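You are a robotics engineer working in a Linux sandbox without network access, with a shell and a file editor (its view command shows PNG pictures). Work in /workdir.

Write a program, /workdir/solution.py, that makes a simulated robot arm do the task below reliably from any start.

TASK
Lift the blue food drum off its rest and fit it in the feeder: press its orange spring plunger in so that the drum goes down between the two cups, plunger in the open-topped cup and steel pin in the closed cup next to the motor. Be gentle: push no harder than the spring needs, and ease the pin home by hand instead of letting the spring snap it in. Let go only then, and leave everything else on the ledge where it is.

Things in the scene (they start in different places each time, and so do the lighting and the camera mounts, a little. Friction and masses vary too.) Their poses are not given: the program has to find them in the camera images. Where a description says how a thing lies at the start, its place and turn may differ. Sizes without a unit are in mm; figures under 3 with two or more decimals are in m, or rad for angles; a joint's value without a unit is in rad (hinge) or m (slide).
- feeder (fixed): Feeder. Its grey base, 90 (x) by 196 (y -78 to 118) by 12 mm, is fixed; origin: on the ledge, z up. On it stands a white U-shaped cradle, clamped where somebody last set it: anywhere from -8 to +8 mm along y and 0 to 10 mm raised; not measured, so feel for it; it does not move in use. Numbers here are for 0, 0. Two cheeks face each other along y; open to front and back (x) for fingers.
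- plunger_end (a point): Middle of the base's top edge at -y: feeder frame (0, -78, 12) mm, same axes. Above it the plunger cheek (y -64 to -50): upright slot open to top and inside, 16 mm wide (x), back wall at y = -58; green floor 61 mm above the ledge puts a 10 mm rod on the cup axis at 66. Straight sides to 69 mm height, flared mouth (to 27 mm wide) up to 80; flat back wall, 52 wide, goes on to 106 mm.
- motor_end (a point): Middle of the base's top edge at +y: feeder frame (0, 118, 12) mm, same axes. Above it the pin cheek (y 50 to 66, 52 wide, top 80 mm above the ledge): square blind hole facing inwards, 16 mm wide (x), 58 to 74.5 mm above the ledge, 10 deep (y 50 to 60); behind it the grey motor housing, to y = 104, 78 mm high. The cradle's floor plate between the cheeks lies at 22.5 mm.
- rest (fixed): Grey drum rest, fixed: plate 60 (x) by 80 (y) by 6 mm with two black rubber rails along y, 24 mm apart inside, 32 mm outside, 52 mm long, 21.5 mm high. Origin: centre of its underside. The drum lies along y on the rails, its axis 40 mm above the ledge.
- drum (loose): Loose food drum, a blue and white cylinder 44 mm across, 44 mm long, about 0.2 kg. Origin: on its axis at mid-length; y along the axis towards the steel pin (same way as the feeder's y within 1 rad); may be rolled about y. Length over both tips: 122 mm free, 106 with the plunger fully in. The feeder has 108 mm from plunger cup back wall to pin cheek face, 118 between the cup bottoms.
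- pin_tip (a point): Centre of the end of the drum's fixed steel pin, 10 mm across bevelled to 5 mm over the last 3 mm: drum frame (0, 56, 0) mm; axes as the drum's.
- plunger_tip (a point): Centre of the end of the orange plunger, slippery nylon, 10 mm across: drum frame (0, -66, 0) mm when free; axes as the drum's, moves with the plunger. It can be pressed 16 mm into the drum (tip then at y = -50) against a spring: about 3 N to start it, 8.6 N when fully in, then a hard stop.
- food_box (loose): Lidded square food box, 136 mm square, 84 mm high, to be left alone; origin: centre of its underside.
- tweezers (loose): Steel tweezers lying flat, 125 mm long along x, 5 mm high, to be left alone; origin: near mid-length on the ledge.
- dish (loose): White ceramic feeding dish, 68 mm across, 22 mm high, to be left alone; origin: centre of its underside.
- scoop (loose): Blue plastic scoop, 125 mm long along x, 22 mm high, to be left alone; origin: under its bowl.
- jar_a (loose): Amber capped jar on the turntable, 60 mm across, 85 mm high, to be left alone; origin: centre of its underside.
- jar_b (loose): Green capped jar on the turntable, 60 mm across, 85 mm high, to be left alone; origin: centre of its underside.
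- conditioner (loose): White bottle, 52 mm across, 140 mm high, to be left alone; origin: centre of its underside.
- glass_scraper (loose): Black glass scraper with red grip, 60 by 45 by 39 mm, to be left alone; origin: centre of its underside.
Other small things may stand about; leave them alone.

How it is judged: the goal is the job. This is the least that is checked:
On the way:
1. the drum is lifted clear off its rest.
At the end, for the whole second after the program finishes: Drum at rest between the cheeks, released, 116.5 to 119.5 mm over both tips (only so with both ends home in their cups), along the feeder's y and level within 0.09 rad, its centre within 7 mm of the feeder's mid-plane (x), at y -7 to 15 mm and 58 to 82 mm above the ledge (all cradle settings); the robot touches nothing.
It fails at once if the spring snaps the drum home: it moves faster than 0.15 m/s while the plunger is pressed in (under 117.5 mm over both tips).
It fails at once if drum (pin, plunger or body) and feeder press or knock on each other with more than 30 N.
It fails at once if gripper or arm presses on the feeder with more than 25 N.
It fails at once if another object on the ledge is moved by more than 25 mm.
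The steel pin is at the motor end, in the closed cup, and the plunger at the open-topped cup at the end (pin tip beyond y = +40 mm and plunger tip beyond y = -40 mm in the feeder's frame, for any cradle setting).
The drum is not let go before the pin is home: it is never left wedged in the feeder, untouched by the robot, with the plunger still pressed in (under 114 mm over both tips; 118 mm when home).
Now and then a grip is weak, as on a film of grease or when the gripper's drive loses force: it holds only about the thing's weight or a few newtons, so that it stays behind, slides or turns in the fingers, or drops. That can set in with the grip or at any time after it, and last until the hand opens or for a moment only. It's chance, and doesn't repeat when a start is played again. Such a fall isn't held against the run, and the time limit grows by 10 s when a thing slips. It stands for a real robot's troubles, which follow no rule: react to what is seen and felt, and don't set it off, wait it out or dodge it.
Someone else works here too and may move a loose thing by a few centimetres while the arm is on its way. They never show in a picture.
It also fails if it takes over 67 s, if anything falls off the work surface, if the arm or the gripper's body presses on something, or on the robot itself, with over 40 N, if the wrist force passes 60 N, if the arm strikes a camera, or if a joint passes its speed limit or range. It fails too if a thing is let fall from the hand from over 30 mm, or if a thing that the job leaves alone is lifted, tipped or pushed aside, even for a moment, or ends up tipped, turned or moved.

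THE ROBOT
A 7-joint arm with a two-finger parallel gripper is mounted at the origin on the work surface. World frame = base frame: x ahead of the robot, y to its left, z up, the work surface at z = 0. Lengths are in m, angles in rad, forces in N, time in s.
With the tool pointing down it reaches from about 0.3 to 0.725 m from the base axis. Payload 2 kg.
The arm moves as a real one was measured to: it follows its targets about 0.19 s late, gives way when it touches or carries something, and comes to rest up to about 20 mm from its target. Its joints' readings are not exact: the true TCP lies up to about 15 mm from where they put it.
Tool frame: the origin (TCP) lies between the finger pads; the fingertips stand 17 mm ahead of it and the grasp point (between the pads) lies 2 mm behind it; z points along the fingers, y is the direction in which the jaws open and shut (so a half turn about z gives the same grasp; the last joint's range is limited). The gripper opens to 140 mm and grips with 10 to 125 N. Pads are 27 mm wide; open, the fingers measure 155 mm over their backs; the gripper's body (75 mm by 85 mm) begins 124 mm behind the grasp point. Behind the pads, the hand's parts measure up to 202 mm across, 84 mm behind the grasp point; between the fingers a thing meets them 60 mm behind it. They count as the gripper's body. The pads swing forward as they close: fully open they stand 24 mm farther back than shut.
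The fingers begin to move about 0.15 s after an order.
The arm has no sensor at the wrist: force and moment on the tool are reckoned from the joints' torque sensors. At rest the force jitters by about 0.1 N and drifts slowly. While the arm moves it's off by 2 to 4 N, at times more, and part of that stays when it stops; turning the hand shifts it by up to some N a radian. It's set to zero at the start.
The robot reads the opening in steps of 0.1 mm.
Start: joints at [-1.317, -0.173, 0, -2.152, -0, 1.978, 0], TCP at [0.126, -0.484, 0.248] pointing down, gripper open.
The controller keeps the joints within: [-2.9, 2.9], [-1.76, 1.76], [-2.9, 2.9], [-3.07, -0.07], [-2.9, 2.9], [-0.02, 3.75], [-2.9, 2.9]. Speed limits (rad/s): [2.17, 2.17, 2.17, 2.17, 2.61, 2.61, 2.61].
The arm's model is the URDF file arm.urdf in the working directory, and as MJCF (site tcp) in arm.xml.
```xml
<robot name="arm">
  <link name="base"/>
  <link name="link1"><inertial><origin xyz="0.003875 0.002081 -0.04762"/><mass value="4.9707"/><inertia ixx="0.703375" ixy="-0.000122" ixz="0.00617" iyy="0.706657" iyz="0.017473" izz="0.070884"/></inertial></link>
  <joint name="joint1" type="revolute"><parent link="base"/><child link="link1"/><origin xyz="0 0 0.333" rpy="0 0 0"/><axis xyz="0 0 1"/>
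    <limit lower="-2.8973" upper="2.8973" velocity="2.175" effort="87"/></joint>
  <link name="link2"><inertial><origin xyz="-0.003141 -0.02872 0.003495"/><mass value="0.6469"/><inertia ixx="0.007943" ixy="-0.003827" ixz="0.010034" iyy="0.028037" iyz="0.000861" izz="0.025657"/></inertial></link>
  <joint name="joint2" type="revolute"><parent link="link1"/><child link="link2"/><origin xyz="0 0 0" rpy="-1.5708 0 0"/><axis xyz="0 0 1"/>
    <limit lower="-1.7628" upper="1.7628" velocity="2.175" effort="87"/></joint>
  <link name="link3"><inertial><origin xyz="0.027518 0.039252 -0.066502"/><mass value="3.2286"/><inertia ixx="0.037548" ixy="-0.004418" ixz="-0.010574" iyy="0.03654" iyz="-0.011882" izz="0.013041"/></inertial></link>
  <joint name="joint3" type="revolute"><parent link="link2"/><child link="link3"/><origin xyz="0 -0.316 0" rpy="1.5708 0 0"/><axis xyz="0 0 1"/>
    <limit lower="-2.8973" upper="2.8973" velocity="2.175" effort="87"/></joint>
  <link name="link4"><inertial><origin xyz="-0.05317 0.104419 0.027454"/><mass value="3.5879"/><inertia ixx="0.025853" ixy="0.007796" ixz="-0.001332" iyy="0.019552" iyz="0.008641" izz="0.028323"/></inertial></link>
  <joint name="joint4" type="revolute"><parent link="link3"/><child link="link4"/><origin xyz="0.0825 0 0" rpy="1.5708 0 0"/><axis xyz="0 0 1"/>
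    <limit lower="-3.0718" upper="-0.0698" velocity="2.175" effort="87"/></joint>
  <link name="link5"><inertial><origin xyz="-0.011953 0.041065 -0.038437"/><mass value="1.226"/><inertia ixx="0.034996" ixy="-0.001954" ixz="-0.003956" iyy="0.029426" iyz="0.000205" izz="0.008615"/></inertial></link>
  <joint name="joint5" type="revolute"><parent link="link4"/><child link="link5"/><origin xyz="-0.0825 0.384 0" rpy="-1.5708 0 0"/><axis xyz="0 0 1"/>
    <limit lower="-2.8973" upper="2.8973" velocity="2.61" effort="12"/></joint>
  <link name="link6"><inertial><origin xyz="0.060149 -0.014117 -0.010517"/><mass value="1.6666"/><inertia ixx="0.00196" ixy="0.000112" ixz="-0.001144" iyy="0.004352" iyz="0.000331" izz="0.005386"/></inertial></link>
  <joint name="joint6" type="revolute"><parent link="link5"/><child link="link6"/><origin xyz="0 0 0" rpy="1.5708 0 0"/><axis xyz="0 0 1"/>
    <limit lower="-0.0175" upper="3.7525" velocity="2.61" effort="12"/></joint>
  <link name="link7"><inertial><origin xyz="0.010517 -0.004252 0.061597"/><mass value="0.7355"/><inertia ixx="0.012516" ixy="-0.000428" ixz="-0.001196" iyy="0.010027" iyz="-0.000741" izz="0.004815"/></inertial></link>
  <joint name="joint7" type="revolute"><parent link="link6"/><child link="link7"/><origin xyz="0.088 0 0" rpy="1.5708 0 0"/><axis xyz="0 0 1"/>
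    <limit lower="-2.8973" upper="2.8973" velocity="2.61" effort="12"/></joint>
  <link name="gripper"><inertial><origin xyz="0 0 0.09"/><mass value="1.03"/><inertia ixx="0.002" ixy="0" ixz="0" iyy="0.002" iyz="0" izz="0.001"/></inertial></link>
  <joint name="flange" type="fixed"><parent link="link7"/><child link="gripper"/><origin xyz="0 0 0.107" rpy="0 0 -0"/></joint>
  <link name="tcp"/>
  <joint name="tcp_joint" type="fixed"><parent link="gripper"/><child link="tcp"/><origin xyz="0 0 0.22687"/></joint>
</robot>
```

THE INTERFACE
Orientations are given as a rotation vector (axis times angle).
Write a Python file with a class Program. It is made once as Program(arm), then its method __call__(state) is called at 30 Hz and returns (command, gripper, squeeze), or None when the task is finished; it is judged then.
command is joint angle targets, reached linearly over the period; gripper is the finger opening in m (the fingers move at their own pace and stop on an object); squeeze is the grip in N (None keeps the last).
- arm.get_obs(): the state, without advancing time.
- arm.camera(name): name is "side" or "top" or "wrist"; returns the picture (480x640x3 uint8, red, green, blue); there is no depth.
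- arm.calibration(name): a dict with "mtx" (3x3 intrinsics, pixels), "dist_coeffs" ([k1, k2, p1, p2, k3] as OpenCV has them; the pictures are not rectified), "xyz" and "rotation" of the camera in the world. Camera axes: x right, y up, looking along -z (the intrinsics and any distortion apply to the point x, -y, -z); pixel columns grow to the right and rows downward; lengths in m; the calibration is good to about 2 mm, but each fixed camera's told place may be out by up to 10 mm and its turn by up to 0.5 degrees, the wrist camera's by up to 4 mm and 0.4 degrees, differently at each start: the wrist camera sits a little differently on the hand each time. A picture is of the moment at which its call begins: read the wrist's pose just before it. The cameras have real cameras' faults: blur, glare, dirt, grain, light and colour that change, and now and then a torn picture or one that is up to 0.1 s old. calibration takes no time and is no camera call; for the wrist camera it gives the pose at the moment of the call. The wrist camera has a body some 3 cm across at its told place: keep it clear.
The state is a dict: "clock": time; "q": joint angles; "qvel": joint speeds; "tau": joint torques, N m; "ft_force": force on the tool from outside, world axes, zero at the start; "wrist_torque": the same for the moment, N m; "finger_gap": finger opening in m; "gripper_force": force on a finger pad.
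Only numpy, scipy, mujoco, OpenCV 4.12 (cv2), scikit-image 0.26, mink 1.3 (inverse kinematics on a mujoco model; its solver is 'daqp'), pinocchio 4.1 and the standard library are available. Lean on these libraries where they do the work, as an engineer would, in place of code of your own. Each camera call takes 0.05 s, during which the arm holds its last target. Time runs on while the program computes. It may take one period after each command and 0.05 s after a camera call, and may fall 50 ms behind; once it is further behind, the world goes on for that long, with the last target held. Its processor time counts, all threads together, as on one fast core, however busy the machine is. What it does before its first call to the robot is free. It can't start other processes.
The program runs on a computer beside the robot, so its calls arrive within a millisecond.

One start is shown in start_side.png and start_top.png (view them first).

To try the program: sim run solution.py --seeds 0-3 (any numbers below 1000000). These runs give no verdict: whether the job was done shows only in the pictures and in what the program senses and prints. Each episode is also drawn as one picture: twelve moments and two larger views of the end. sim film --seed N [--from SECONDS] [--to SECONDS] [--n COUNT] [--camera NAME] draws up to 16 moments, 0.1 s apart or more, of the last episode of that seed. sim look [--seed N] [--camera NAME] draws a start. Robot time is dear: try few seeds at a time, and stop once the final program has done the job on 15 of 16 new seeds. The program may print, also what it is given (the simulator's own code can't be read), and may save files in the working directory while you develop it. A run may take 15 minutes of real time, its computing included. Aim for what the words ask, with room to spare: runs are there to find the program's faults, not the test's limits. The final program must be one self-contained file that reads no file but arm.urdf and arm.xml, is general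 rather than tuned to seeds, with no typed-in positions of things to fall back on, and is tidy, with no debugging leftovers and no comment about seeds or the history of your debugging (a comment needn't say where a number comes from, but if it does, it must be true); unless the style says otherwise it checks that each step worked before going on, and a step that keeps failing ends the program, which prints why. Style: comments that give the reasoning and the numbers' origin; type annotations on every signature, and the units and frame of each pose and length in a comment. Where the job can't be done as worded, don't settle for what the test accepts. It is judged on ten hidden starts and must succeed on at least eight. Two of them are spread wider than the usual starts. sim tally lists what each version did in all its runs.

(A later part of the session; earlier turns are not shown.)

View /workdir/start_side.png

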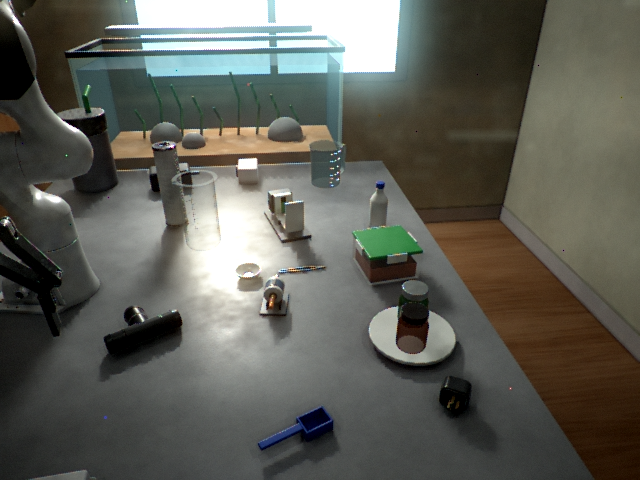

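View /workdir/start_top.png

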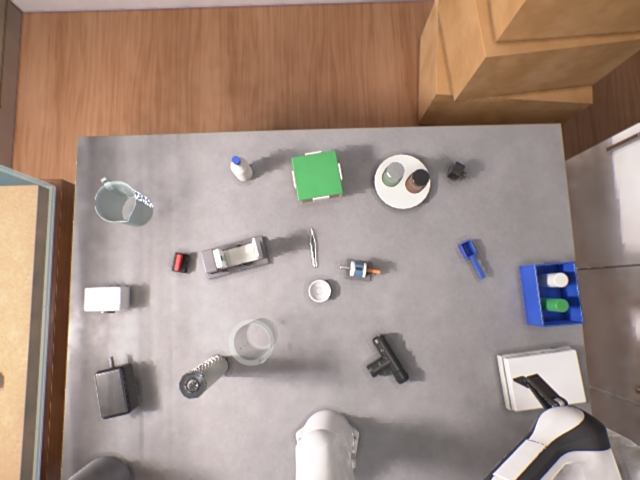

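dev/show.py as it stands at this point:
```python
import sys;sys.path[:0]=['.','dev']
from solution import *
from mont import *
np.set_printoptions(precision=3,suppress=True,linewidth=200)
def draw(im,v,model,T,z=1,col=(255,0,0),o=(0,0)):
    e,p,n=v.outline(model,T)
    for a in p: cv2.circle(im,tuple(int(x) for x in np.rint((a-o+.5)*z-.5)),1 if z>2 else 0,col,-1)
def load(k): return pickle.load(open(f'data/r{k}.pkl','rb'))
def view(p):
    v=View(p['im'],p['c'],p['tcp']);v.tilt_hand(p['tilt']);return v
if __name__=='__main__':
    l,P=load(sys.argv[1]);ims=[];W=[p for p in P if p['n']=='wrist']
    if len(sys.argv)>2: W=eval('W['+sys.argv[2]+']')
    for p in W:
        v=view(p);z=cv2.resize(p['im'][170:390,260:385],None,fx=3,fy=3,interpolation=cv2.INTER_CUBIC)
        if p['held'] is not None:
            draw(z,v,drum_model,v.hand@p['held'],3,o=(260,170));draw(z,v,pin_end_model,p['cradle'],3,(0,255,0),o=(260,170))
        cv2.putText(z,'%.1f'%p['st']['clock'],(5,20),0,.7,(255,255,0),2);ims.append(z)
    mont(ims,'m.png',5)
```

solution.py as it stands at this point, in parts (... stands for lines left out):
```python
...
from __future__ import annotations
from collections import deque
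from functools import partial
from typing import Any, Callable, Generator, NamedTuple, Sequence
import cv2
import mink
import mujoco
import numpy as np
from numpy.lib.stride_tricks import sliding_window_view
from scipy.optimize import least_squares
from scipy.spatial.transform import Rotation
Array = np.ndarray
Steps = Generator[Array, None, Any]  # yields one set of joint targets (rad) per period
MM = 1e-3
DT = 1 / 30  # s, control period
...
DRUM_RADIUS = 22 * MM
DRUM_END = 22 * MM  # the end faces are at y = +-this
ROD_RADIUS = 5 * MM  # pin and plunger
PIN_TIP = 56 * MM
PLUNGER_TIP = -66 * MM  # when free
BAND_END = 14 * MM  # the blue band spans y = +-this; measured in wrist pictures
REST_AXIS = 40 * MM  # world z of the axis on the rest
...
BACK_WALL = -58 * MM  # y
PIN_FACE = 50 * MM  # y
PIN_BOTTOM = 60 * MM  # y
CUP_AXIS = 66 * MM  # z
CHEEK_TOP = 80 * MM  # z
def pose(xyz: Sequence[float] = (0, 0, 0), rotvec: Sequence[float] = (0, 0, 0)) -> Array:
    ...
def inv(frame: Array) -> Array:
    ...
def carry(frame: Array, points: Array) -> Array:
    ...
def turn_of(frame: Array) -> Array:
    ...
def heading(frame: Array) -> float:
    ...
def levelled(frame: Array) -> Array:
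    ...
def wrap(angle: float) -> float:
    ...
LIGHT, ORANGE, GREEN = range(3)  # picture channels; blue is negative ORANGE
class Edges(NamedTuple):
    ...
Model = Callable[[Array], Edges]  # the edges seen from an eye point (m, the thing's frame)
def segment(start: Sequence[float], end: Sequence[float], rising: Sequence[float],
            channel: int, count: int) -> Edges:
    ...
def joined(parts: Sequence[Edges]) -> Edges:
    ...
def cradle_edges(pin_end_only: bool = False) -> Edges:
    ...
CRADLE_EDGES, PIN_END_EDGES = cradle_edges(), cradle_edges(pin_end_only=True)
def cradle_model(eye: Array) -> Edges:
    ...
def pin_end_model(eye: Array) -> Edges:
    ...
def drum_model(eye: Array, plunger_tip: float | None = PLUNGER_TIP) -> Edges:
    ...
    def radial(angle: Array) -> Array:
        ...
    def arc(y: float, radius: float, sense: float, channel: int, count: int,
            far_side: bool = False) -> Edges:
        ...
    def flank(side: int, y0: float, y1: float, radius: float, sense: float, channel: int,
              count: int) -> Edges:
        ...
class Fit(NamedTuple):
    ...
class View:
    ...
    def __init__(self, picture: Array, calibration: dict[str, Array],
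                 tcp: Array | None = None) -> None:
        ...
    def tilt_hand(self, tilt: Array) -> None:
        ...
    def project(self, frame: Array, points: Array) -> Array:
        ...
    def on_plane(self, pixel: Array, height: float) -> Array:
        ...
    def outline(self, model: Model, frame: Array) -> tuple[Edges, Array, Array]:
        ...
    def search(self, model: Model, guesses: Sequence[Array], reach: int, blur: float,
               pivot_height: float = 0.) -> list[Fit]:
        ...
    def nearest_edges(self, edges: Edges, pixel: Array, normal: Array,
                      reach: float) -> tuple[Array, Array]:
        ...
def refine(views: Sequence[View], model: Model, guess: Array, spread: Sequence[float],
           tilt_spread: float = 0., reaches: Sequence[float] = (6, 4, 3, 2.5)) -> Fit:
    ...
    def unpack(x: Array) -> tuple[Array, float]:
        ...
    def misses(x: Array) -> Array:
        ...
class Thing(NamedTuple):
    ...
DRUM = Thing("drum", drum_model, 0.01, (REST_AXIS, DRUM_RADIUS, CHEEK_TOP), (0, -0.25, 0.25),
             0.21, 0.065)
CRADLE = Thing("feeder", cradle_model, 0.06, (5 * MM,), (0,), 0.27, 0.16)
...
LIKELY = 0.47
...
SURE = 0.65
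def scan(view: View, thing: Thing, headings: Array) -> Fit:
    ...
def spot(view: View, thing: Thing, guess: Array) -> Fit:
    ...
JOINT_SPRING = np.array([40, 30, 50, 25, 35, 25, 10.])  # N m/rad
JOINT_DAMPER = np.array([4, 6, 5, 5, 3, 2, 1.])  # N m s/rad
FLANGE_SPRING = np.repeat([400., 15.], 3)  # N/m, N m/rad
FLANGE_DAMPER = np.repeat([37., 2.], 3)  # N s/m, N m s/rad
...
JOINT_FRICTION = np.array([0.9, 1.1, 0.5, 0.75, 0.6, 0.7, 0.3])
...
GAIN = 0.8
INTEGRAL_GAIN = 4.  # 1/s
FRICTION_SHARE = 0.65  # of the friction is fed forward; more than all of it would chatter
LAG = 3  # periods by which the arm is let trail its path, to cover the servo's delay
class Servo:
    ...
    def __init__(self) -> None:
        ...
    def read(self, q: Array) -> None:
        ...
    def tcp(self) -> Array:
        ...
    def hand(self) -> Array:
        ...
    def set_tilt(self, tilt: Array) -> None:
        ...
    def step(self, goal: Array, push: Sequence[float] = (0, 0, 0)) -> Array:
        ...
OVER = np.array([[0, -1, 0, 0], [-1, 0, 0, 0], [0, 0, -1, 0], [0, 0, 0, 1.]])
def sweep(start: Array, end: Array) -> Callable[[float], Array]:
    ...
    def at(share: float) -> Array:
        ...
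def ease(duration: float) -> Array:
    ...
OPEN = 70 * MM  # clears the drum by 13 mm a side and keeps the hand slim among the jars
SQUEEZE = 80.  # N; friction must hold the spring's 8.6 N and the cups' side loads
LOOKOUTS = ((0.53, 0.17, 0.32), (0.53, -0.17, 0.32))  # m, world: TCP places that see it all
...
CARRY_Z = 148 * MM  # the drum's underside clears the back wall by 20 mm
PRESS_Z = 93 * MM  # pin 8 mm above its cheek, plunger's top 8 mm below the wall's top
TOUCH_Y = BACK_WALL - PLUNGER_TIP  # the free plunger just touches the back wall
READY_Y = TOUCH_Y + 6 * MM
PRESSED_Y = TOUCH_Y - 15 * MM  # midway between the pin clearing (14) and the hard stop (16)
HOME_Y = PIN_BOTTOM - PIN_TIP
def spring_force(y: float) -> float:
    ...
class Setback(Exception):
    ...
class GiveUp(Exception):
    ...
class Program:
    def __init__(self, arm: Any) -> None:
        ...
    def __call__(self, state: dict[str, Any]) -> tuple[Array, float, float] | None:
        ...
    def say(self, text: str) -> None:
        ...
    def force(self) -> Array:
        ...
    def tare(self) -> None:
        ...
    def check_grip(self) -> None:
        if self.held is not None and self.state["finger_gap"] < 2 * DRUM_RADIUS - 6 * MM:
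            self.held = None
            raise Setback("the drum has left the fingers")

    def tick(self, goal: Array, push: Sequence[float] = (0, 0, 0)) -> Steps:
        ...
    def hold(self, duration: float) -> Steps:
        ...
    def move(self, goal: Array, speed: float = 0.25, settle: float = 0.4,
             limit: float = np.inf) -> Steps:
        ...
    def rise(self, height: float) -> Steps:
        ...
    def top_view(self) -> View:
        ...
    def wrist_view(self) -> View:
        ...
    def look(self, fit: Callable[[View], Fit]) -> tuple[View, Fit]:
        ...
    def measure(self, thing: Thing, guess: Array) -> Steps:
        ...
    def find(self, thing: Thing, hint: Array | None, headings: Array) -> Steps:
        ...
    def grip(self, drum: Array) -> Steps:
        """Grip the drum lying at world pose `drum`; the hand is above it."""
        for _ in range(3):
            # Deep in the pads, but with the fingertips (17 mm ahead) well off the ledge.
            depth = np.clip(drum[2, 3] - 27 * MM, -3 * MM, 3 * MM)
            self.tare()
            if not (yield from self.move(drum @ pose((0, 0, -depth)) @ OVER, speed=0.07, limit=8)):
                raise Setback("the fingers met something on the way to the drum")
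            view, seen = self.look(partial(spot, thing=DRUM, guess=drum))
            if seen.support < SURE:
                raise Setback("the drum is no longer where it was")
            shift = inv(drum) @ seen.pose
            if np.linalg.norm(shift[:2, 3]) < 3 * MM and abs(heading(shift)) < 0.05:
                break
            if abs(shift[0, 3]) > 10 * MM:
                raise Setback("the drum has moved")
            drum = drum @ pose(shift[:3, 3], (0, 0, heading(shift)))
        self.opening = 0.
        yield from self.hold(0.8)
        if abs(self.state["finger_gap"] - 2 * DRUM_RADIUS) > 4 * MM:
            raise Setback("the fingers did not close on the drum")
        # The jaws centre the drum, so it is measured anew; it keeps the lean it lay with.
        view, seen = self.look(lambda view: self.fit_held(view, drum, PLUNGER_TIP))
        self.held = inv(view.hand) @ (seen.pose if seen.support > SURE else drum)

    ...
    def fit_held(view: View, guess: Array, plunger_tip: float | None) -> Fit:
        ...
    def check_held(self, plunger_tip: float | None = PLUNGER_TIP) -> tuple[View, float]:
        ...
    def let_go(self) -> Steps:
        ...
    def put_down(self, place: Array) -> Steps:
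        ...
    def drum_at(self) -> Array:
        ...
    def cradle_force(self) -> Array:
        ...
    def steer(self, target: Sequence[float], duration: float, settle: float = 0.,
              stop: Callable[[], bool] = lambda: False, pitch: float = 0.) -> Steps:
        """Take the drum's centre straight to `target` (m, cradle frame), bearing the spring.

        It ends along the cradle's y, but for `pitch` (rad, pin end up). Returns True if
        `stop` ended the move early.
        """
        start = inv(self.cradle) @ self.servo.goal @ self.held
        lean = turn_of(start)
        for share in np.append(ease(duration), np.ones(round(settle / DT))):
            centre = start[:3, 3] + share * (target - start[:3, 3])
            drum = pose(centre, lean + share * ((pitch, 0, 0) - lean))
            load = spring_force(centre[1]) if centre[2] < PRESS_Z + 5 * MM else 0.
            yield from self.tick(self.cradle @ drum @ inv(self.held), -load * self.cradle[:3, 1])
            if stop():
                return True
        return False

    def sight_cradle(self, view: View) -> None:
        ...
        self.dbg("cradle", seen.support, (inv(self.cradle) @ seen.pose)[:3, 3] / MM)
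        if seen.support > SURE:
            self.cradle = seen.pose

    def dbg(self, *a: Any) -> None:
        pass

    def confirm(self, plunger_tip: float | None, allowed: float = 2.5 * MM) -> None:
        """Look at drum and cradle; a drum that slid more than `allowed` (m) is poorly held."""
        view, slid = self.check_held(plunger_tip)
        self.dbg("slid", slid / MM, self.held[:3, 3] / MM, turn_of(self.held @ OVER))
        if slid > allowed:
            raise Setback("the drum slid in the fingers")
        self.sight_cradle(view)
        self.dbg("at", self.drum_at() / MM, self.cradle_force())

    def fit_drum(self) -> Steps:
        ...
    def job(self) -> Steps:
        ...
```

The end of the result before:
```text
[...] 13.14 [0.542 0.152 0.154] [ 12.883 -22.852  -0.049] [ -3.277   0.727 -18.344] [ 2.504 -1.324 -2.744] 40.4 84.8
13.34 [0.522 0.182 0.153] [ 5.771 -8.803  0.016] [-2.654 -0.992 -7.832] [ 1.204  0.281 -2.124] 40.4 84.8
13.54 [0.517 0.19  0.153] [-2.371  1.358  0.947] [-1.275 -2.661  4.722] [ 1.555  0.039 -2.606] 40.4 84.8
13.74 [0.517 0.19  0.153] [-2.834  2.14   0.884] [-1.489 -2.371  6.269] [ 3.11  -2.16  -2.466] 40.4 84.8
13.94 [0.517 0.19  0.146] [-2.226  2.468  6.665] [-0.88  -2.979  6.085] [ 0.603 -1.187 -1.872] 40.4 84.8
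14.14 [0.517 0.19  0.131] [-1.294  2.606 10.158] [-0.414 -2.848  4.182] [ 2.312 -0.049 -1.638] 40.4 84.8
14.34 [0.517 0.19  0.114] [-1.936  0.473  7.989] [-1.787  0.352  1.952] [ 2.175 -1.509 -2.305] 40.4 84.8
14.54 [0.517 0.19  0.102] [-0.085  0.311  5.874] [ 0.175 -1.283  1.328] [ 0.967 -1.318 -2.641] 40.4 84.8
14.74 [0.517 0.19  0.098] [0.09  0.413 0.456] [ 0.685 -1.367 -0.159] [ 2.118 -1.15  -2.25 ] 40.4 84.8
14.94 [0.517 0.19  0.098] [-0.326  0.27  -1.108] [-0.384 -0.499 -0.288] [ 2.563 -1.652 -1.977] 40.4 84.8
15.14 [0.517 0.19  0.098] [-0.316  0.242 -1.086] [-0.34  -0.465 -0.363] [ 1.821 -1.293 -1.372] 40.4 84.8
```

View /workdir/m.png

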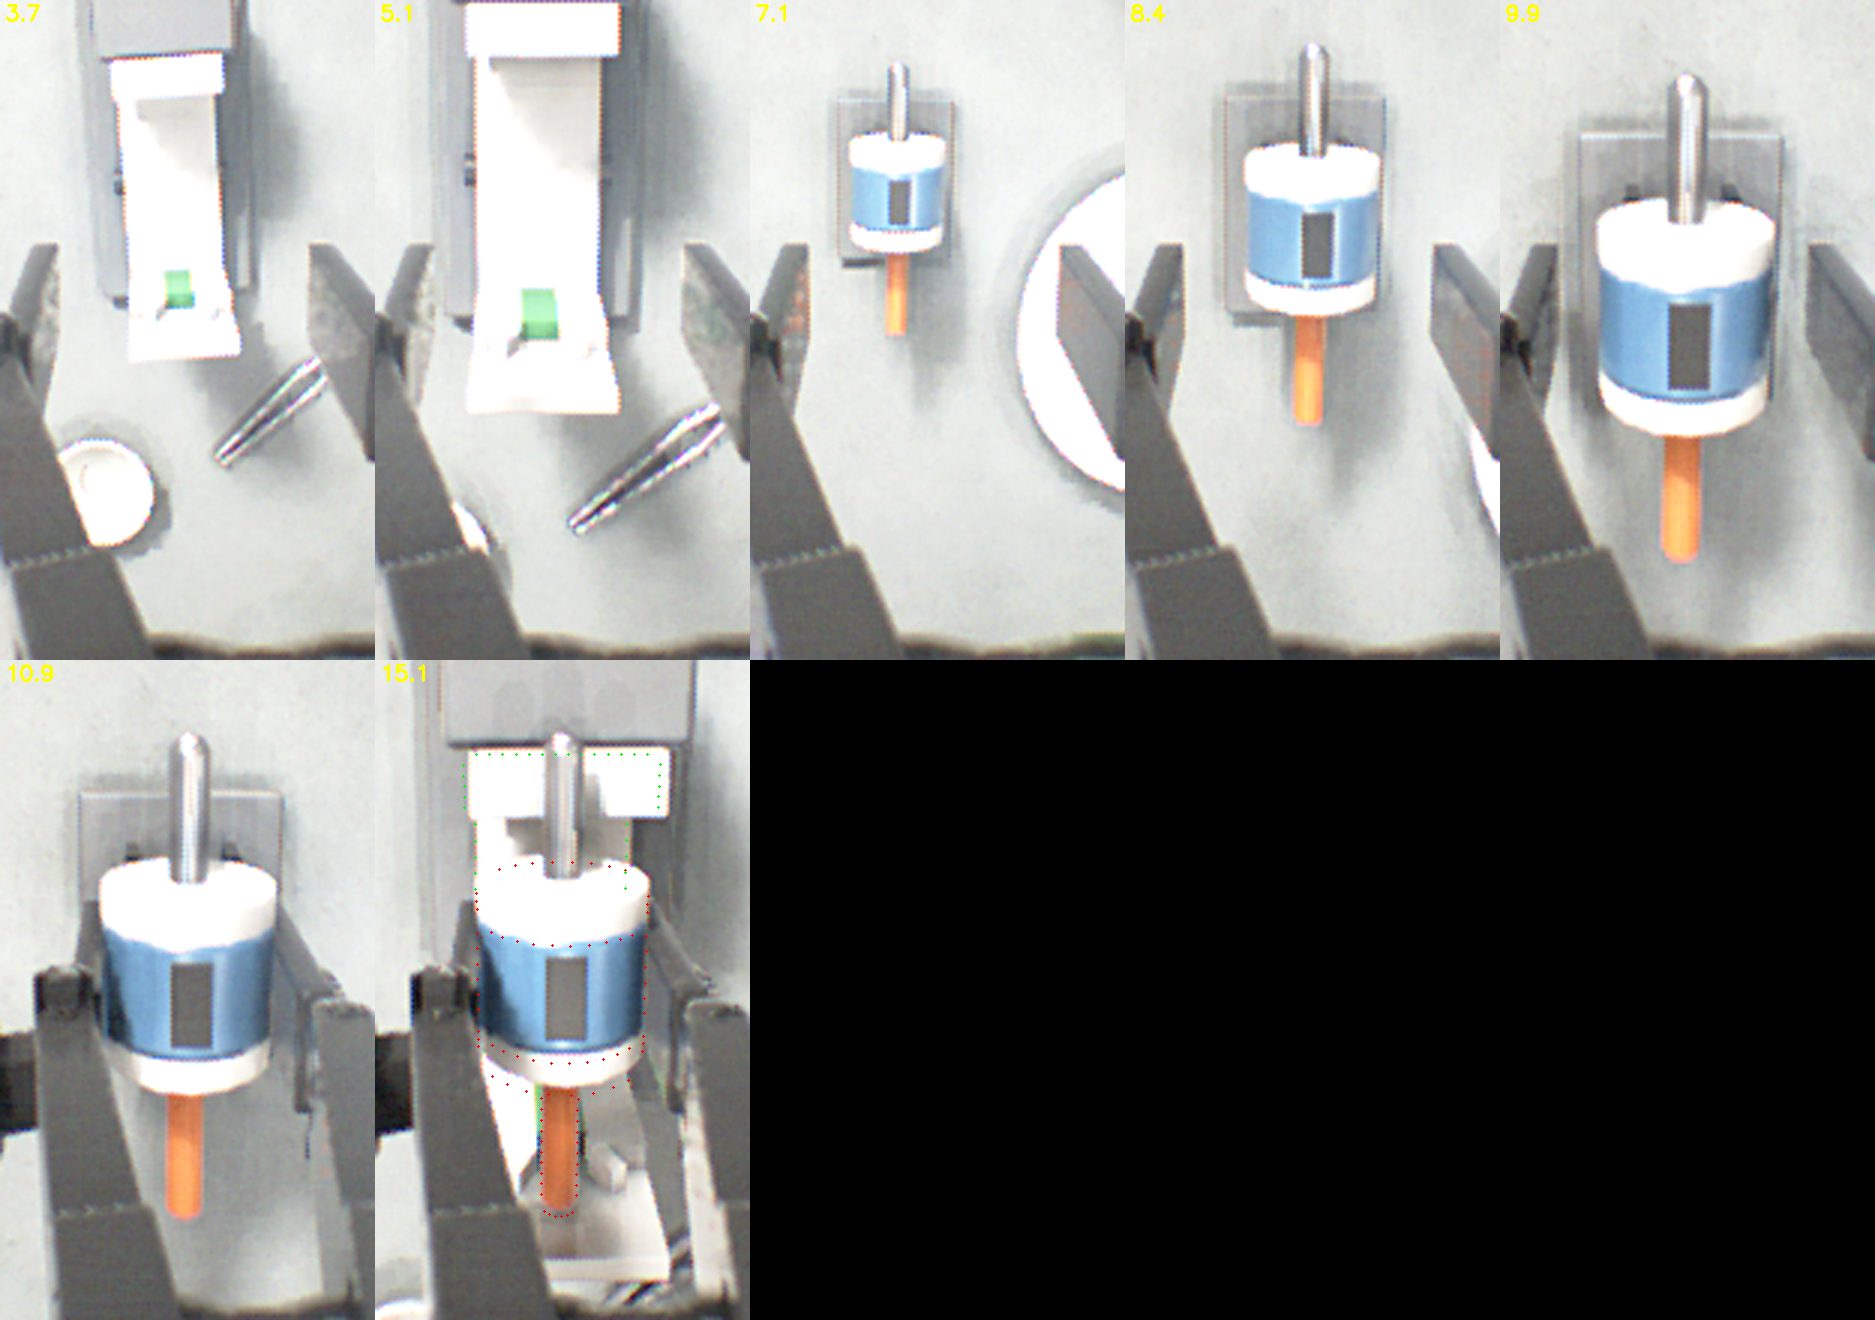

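```bash
cd /workdir; python - <<'E'
s=open('dev/part2.py').read()
s=s.replace("allowed: float = 2.5 * MM","allowed: float = 8 * MM").replace("2 * DRUM_RADIUS - 6 * MM","2 * DRUM_RADIUS - 10 * MM").replace("2 * DRUM_RADIUS) > 4 * MM","2 * DRUM_RADIUS) > 6 * MM")
s=s.replace(" if centre[2] < PRESS_Z + 5 * MM else 0.","")
open('dev/part2.py','w').write(s)
E
cat dev/part1.py dev/part2.py > solution.py; cat solution.py dev/wrap.py > dev/run.py; sim run dev/run.py --seeds 0-1
cat > dev/tr.py <<'E'
from show import *
l,P=load(sys.argv[1]);t0=float(sys.argv[2]);t1=float(sys.argv[3]) if len(sys.argv)>3 else 99
np.set_printoptions(precision=1)
for x in l[::3]:
    if t0<=x['st']['clock']<=t1 and x['held'] is not None:
        C=inv(x['cradle']);a=C@x['hand']@x['held'];g=C@x['goal']@x['held']
        print('%.2f'%x['st']['clock'],g[:3,3]*1e3,a[:3,3]*1e3,turn_of(a)*1e3,C[:3,:3]@(x['st']['ft_force']-x['zero']),'%.1f'%spring_force(a[1,3]),'%.0f'%x['st']['gripper_force'])
E
python dev/tr.py 36380 15; python dev/show.py 36380 5:
```

View /workdir/m.png

```text
seed 0: ran (27.02 s, 1.16 s of it while the program computed)
  peaks (forces smoothed over 0.04 s; joint_speed as a share of its limit): {'wrist_N': 7.73, 'joint_speed': 0.54}
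  printed:
    5.0 cradle [512.192 175.589   9.634] [-0.021 -0.024 -0.   ]
    8.5 drum [ 621.513 -179.182   37.314] [ 0.012 -0.036  0.001]
    11.0 held [ 1.136 -0.033 -5.015] [ 0.    -0.002 -0.004] 0.04 79.05
    15.1 slid 1.58 [ 1.966  0.216 -3.699] [ 0.    -0.002 -0.012]
    15.1 cradle 0.88 [1.677 0.853 0.   ]
    15.1 at [-2.356 12.534 90.584] [ 1.763 -0.011 -2.165]
    17.6 slid 0.22 [ 1.819  0.069 -3.625] [-0.    -0.007 -0.013]
    17.6 cradle 1.00 [-0.907 -0.478  0.   ]
    17.6 at [ 0.708 -6.624 92.546] [-1.377  6.576 -2.567]
    18.2 pressed [ 0.763 -6.422 93.164] [-0.02   7.314 -2.429]
    19.5 floor True [ 0.119 -7.056 78.619] [0.639 7.811 1.662]
    20.0 slid 0.25 [ 1.668 -0.001 -3.818] [-0.    -0.011 -0.006]
    20.0 cradle 1.00 [-0.107 -0.052  0.   ]
    20.0 at [ 0.255 -7.086 78.518] [0.834 7.984 1.362]
    23.6 home False [ 0.274  6.232 79.583] [ 0.337 -0.8    4.17 ]
    23.9 slid 0.08 [ 1.713 -0.014 -3.881] [-0.    -0.018 -0.011]
    23.9 cradle 0.94 [0.729 0.246 0.   ]
    23.9 at [-0.491  5.891 79.647] [ 1.041 -0.323  3.395]
     25.7 s  done: the drum is in the feeder
    log 36380
seed 1: ran (26.77 s, 1.48 s of it while the program computed)
  peaks (forces smoothed over 0.04 s; joint_speed as a share of its limit): {'wrist_N': 9.31, 'joint_speed': 0.48}
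  printed:
    4.7 cradle [ 507.827 -156.19     4.27 ] [ 0.007 -0.031  0.   ]
    8.3 drum [624.396 218.928  38.299] [-0.024 -0.019 -0.   ]
    10.8 held [-0.826  3.338 -2.941] [-0.008  0.001 -0.006] 0.04 79.96
    14.9 slid 1.83 [-1.566  3.477 -4.606] [-0.008  0.001 -0.01 ]
    14.9 cradle 0.85 [ 2.076 -0.566  0.   ]
    14.9 at [-2.008 15.89  93.741] [ 2.589  1.279 -2.588]
    17.4 slid 0.18 [-1.718  3.43  -4.68 ] [-0.008  0.001 -0.008]
    17.4 cradle 1.00 [-0.846 -0.44   0.   ]
    17.4 at [ 0.825 -5.457 93.226] [-2.785  7.77   0.19 ]
    18.0 pressed [ 0.337 -7.317 93.203] [-0.904  9.33   0.381]
    20.3 floor True [ 0.359 -7.971 63.844] [-1.593  7.902  4.827]
    20.8 slid 0.40 [-1.677  3.296 -4.31 ] [-0.008  0.002 -0.007]
    20.8 cradle 1.00 [ 0.106 -0.099  0.   ]
    20.8 at [ 0.307 -7.413 63.639] [-1.281  6.223  4.695]
    23.2 home True [-0.221  4.621 63.988] [ 1.049 -2.875  0.331]
    23.5 slid 0.14 [-1.543  3.313 -4.305] [-0.008  0.002 -0.007]
    23.5 cradle 0.97 [0.464 0.403 0.   ]
    23.5 at [-0.999  3.933 64.095] [ 0.782 -1.912  0.084]
     25.4 s  done: the drum is in the feeder
    log 13927
seed 0 drawn, picture: /workdir/pics/film_6_0.png
seed 1 drawn, picture: /workdir/pics/film_6_1.png
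2 run
15.01 [-0. 14. 93.] [-0.4 14.2 91.9] [0.5 0.4 0.6] [ 1.7  0.1 -2.5] 0.0 79
15.11 [-0. 14. 93.] [-0.4 14.2 91.9] [0.5 0.4 0.5] [ 1.8 -0.1 -2.2] 0.0 79
15.26 [-1.9 12.2 91.7] [-2.4 12.6 90.6] [1.1 0.4 7.9] [-0.1 -0.3  0.2] 0.0 79
15.36 [-1.9 11.9 91.7] [-2.4 12.5 90.6] [1.  0.5 7.8] [-0.  -0.3  0.1] 0.0 79
15.46 [-1.8 11.3 91.8] [-2.1 12.3 90.6] [0.9 0.2 7.5] [-0.5 -0.1 -0.1] 0.0 79
15.56 [-1.7 10.6 91.8] [-1.7 11.7 90.6] [0.8 0.2 6.4] [-0.  -0.7 -0.6] 0.0 79
15.66 [-1.6  9.6 91.9] [-1.1 11.1 90.8] [ 1.  -0.1  4.9] [ 1.2  0.9 -1.3] 0.0 79
15.76 [-1.5  8.5 92. ] [-0.5 10.6 91.3] [ 1.6 -0.7  3.9] [ 0.9  1.6 -1. ] 0.0 79
15.86 [-1.4  7.3 92. ] [-0.2 10.  91.8] [ 1.9 -1.3  4.4] [-0.9  0.9 -0.7] 0.0 79
15.96 [-1.3  6.  92.1] [-0.3  8.4 91.9] [ 1.1 -1.3  4.9] [-0.3  2.1 -0.4] 0.0 79
16.06 [-1.1  4.6 92.2] [-0.7  4.5 91.3] [-2.3 -0.3  4.2] [-0.5  2.3 -1.4] 4.2 79
16.16 [-1.   3.2 92.3] [-0.6  1.8 91.3] [-2.9  0.5  3.3] [-0.6  4.3 -1.8] 5.2 79
16.26 [-0.8  1.7 92.4] [-0.6  1.7 91.9] [-2.4 -0.1  3.2] [-0.6  4.5 -1. ] 5.2 79
16.36 [-0.7  0.3 92.5] [-0.7  1.7 92. ] [-2.3 -0.2  3.4] [-0.7  4.6 -1. ] 5.2 79
16.46 [-0.5 -1.  92.6] [-0.8  0.5 91.9] [-2.8  0.3  4. ] [ 0.7  5.5 -1.3] 5.6 79
16.56 [-0.4 -2.2 92.7] [-0.7 -1.8 91.9] [-3.3  1.1  2.6] [ 0.3  6.3 -1.6] 6.4 79
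16.66 [-0.3 -3.3 92.8] [-0.8 -3.9 92. ] [-3.7  1.6  1.3] [-0.8  6.9 -2.5] 7.2 79
16.76 [-0.2 -4.3 92.9] [-0.7 -4.9 92.2] [-3.4  1.3  1.1] [-0.9  7.3 -3. ] 7.5 79
16.86 [-0.1 -5.  92.9] [-0.7 -4.9 92.4] [-3.1  0.8  1.2] [-0.5  7.3 -2.7] 7.5 79
16.96 [-0.  -5.6 93. ] [-0.6 -5.2 92.4] [-3.2  1.   1. ] [-0.8  6.6 -2.8] 7.6 79
17.06 [-0.  -5.9 93. ] [-0.6 -6.3 92.3] [-3.5  1.4  0.3] [-0.5  8.1 -1.4] 8.0 79
17.16 [ 0. -6. 93.] [-0.6 -7.3 92.5] [-3.4  1.2 -0.1] [-1.   7.6 -1.9] 8.4 79
17.26 [ 0. -6. 93.] [-0.4 -7.3 92.6] [-2.8  0.6 -0.1] [-1.4  7.6 -2.2] 8.3 79
17.36 [ 0. -6. 93.] [-0.3 -7.3 92.6] [-2.8  0.6 -0.2] [-1.3  7.2 -2.1] 8.4 79
17.46 [ 0. -6. 93.] [-0.4 -7.3 92.6] [-2.9  0.6 -0.1] [-1.3  6.8 -2.2] 8.4 79
17.56 [ 0. -6. 93.] [-0.4 -7.3 92.6] [-2.8  0.5 -0.1] [-1.5  6.4 -2.8] 8.3 79
17.71 [ 0.8 -5.8 92.9] [ 0.7 -6.5 92.6] [2.8 0.5 1. ] [-1.9  6.6 -2.9] 8.1 79
17.81 [ 0.3 -6.6 93. ] [ 0.7 -6.5 92.6] [2.9 0.5 0.9] [-2.   6.9 -2.9] 8.1 79
17.91 [-0. -7. 93.] [ 0.7 -6.5 92.6] [3.  0.5 0.9] [-1.5  6.9 -3. ] 8.1 79
18.01 [-0. -7. 93.] [ 0.8 -6.4 92.9] [3.2 0.1 0.9] [-0.7  6.9 -2.2] 8.0 79
18.11 [-0. -7. 93.] [ 0.8 -6.4 93.1] [ 3.5 -0.2  1. ] [-0.2  7.3 -2.2] 8.0 79
18.21 [-0. -7. 93.] [ 0.8 -6.5 93.2] [ 3.5 -0.2  0.9] [-0.2  7.3 -2.6] 8.1 79
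18.31 [ 0.  -7.  92.9] [ 0.8 -6.4 93.2] [ 3.5 -0.3  0.9] [ 0.2  7.  -2.5] 8.1 79
18.41 [ 0.  -7.  92.6] [ 0.7 -6.4 93.1] [ 3.5 -0.2  1. ] [ 0.4  6.9 -2.5] 8.1 79
18.51 [ 0. -7. 92.] [ 0.7 -6.6 93. ] [ 3.  -0.3  1.3] [ 0.5  7.  -1.5] 8.1 79
18.61 [ 0.  -7.  91.3] [ 0.7 -6.9 92.9] [ 2.2 -0.4  2. ] [ 0.4  7.1 -1.4] 8.2 79
18.71 [ 0.  -7.  90.4] [ 0.6 -7.1 92.7] [ 1.6 -0.4  2.2] [ 0.1  7.5 -1. ] 8.3 79
18.81 [ 0.  -7.  89.3] [ 0.6 -7.2 92.6] [ 1.2 -0.7  1.7] [ 0.2  7.8 -0.6] 8.3 79
18.91 [ 0. -7. 88.] [ 0.6 -7.2 92.3] [ 1.6 -1.4  0.9] [1.2 7.1 0.8] 8.3 79
19.01 [ 0.  -7.  86.6] [ 0.6 -7.2 91.9] [ 2.3 -2.2  0.2] [0.7 7.  0.8] 8.3 79
19.11 [ 0. -7. 85.] [ 0.4 -7.3 90.7] [ 2.7 -3.   0.4] [1.2 8.2 1.6] 8.4 79
19.21 [-0.  -7.  83.4] [ 0.2 -7.4 88.4] [ 2.1 -2.6  0.5] [0.3 8.4 1.4] 8.4 79
19.31 [-0.  -7.  81.6] [ 0.1 -7.3 85.3] [ 1.2 -1.1  0.2] [-0.8  7.2  0.6] 8.3 79
19.41 [-0.  -7.  79.8] [ 0.1 -7.1 82. ] [0.3 0.4 0.1] [0.4 7.6 1.1] 8.3 79
19.51 [-0.  -7.  77.9] [ 0.1 -7.  79.3] [-0.1  1.1  0.2] [0.7 8.  1.4] 8.3 79
19.61 [-0.  -7.  78.5] [ 0.2 -7.1 78.1] [-0.4  0.3  0.4] [0.3 8.  4.6] 8.3 79
19.71 [-0.  -7.  79.1] [ 0.2 -7.2 78.5] [-0.2 -0.3  0.3] [0.3 8.2 1.1] 8.3 79
19.81 [-0.  -7.  79.1] [ 0.1 -7.3 78.3] [-0.4 -0.1  0.4] [1.1 8.1 1.3] 8.3 79
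19.91 [-0.  -7.  79.1] [ 0.1 -7.3 78.3] [-0.4 -0.   0.3] [0.9 8.  1.3] 8.3 79
20.01 [-0.  -7.  79.1] [ 0.1 -7.3 78.3] [-0.4 -0.1  0.3] [0.8 8.  1.3] 8.3 79
20.16 [ 0.2 -6.7 79.3] [ 0.3 -7.1 78.5] [ 3.6 -0.1 -7.4] [0.9 8.2 1.4] 8.3 79
20.26 [ 0.2 -6.5 79.3] [ 0.3 -7.1 78.5] [ 3.6 -0.1 -7.3] [0.9 8.2 1.4] 8.3 79
20.36 [ 0.2 -6.1 79.3] [ 0.3 -7.1 78.5] [ 3.6 -0.1 -7.3] [0.9 7.9 1.3] 8.3 79
20.46 [ 0.2 -5.5 79.3] [ 0.2 -6.9 78.6] [ 3.6 -0.1 -6.9] [1.7 7.3 0.9] 8.2 79
20.56 [ 0.2 -4.8 79.3] [ 0.1 -6.5 78.7] [ 3.8 -0.3 -6.6] [2.5 6.6 0.4] 8.1 79
20.66 [ 0.1 -4.1 79.3] [ 0.  -6.  78.9] [ 4.1 -0.8 -6.4] [ 2.9  6.1 -0.7] 7.9 79
20.76 [ 0.1 -3.2 79.3] [ 0.  -5.3 79.2] [ 4.6 -1.3 -6.5] [1.3 7.1 0.5] 7.7 79
20.86 [ 0.1 -2.2 79.2] [-0.1 -2.9 79.7] [ 5.7 -2.7 -5.8] [ 1.2  4.9 -0.5] 6.8 79
20.96 [ 0.1 -1.2 79.2] [-0.1 -0.4 79.7] [ 6.2 -3.6 -3.7] [1.  5.1 0.4] 6.0 79
21.06 [ 0.1 -0.1 79.2] [ 0.1  0.2 79.7] [ 5.8 -3.3 -2.9] [-0.8  4.5  1.2] 5.7 79
21.16 [ 0.1  0.9 79.2] [ 0.1  0.2 79.7] [ 5.1 -2.5 -3.6] [-0.7  4.5  1.4] 5.7 79
21.26 [ 0.1  1.9 79.2] [ 0.2  0.7 79.7] [ 4.6 -1.9 -4.9] [-0.2  4.   1.6] 5.5 79
21.36 [ 0.   2.9 79.2] [ 0.2  2.2 79.7] [ 4.1 -2.2 -4.2] [-0.3  3.6  2.6] 5.0 79
21.46 [ 0.   3.8 79.2] [ 0.1  3.9 79.8] [ 3.  -2.3 -1.2] [-0.6  4.2  0.3] 4.4 79
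21.56 [ 0.   4.6 79.1] [ 0.1  4.6 79.8] [ 2.1 -1.3 -0.2] [-0.3  3.5  0.4] 4.2 79
21.66 [ 0.   5.2 79.1] [ 0.2  4.6 79.8] [ 1.2 -0.3 -0.7] [-0.6  3.5  0.2] 4.2 79
21.76 [ 0.   5.8 79.1] [ 0.2  5.  79.8] [ 1.4 -0.6 -2. ] [0.4 3.6 0.6] 4.1 79
21.86 [ 0.   6.2 79.1] [ 0.2  5.6 79.8] [ 1.1 -1.1 -1.3] [-0.1  0.8  2.8] 3.8 79
21.96 [ 0.   6.4 79.1] [ 0.3  5.6 79.8] [ 0.6 -1.2 -0.8] [0.  1.2 2.3] 3.8 79
22.06 [ 0.   6.5 79.1] [ 0.3  5.7 79.8] [ 0.6 -1.2 -0.6] [-0.2  0.2  3. ] 3.8 79
22.16 [ 0.   6.5 79.1] [ 0.3  5.7 79.8] [ 0.4 -1.  -0.7] [-0.1 -0.1  3. ] 3.8 79
22.26 [ 0.   6.5 79.1] [ 0.3  5.8 79.8] [ 0.3 -0.9 -0.5] [-0.3 -0.4  3.1] 3.8 79
22.36 [ 0.   6.5 79.1] [ 0.3  5.8 79.7] [ 0.2 -0.8 -0.5] [-0.4 -0.5  3.6] 3.8 79
22.46 [ 0.   6.5 79.1] [ 0.3  5.8 79.7] [ 0.2 -0.8 -0.5] [-0.2 -0.5  3.5] 3.8 79
22.56 [ 0.   6.5 79.1] [ 0.3  5.8 79.7] [ 0.2 -0.8 -0.5] [ 0.1 -0.8  3.5] 3.8 79
22.66 [ 0.   6.5 79.1] [ 0.3  6.  79.7] [ 0.3 -0.9 -0.3] [-0.1 -1.   3.5] 3.7 79
22.76 [ 0.   6.5 79.1] [ 0.3  6.2 79.7] [ 0.3 -0.9  0. ] [ 0.1 -0.8  3.3] 3.3 79
22.86 [ 0.   6.5 79.1] [ 0.3  6.2 79.7] [ 0.3 -1.   0.1] [ 0.2 -0.6  3.4] 3.2 79
22.96 [ 0.   6.5 79.1] [ 0.3  6.2 79.7] [ 0.3 -0.9  0.1] [ 0.1 -0.7  3.5] 3.3 79
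23.06 [ 0.   6.5 79.1] [ 0.3  6.2 79.7] [ 0.3 -0.9  0.1] [ 0.2 -1.   3.7] 3.2 79
23.16 [ 0.   6.5 79.1] [ 0.3  6.2 79.6] [ 0.3 -0.9  0. ] [ 0.2 -0.9  3.8] 3.3 79
23.26 [ 0.   6.5 79.1] [ 0.3  6.2 79.6] [ 0.3 -0.9  0.1] [ 0.2 -0.8  3.9] 3.2 79
23.36 [ 0.   6.5 79.1] [ 0.3  6.2 79.6] [ 0.3 -0.9  0. ] [ 0.2 -0.8  3.9] 3.3 80
23.46 [ 0.   6.5 79.1] [ 0.3  6.2 79.6] [ 0.2 -0.9  0.1] [ 0.2 -0.8  4.2] 3.3 80
23.56 [ 0.   6.5 79.1] [ 0.3  6.2 79.6] [ 0.2 -0.8  0.1] [ 0.4 -0.8  4.2] 3.3 80
23.66 [ 0.3  6.2 79.6] [ 0.3  6.2 79.6] [ 0.2 -0.8  0. ] [ 0.3 -1.1  4.2] 3.3 80
23.76 [ 0.3  6.2 79.6] [ 0.2  6.1 79.8] [-0.6  0.1  0. ] [ 1.3 -0.2  2.4] 3.5 80
23.86 [ 0.3  6.2 79.6] [ 0.3  6.2 79.6] [-0.8  0.4 -0.1] [ 0.9 -0.6  3.7] 3.4 80
```

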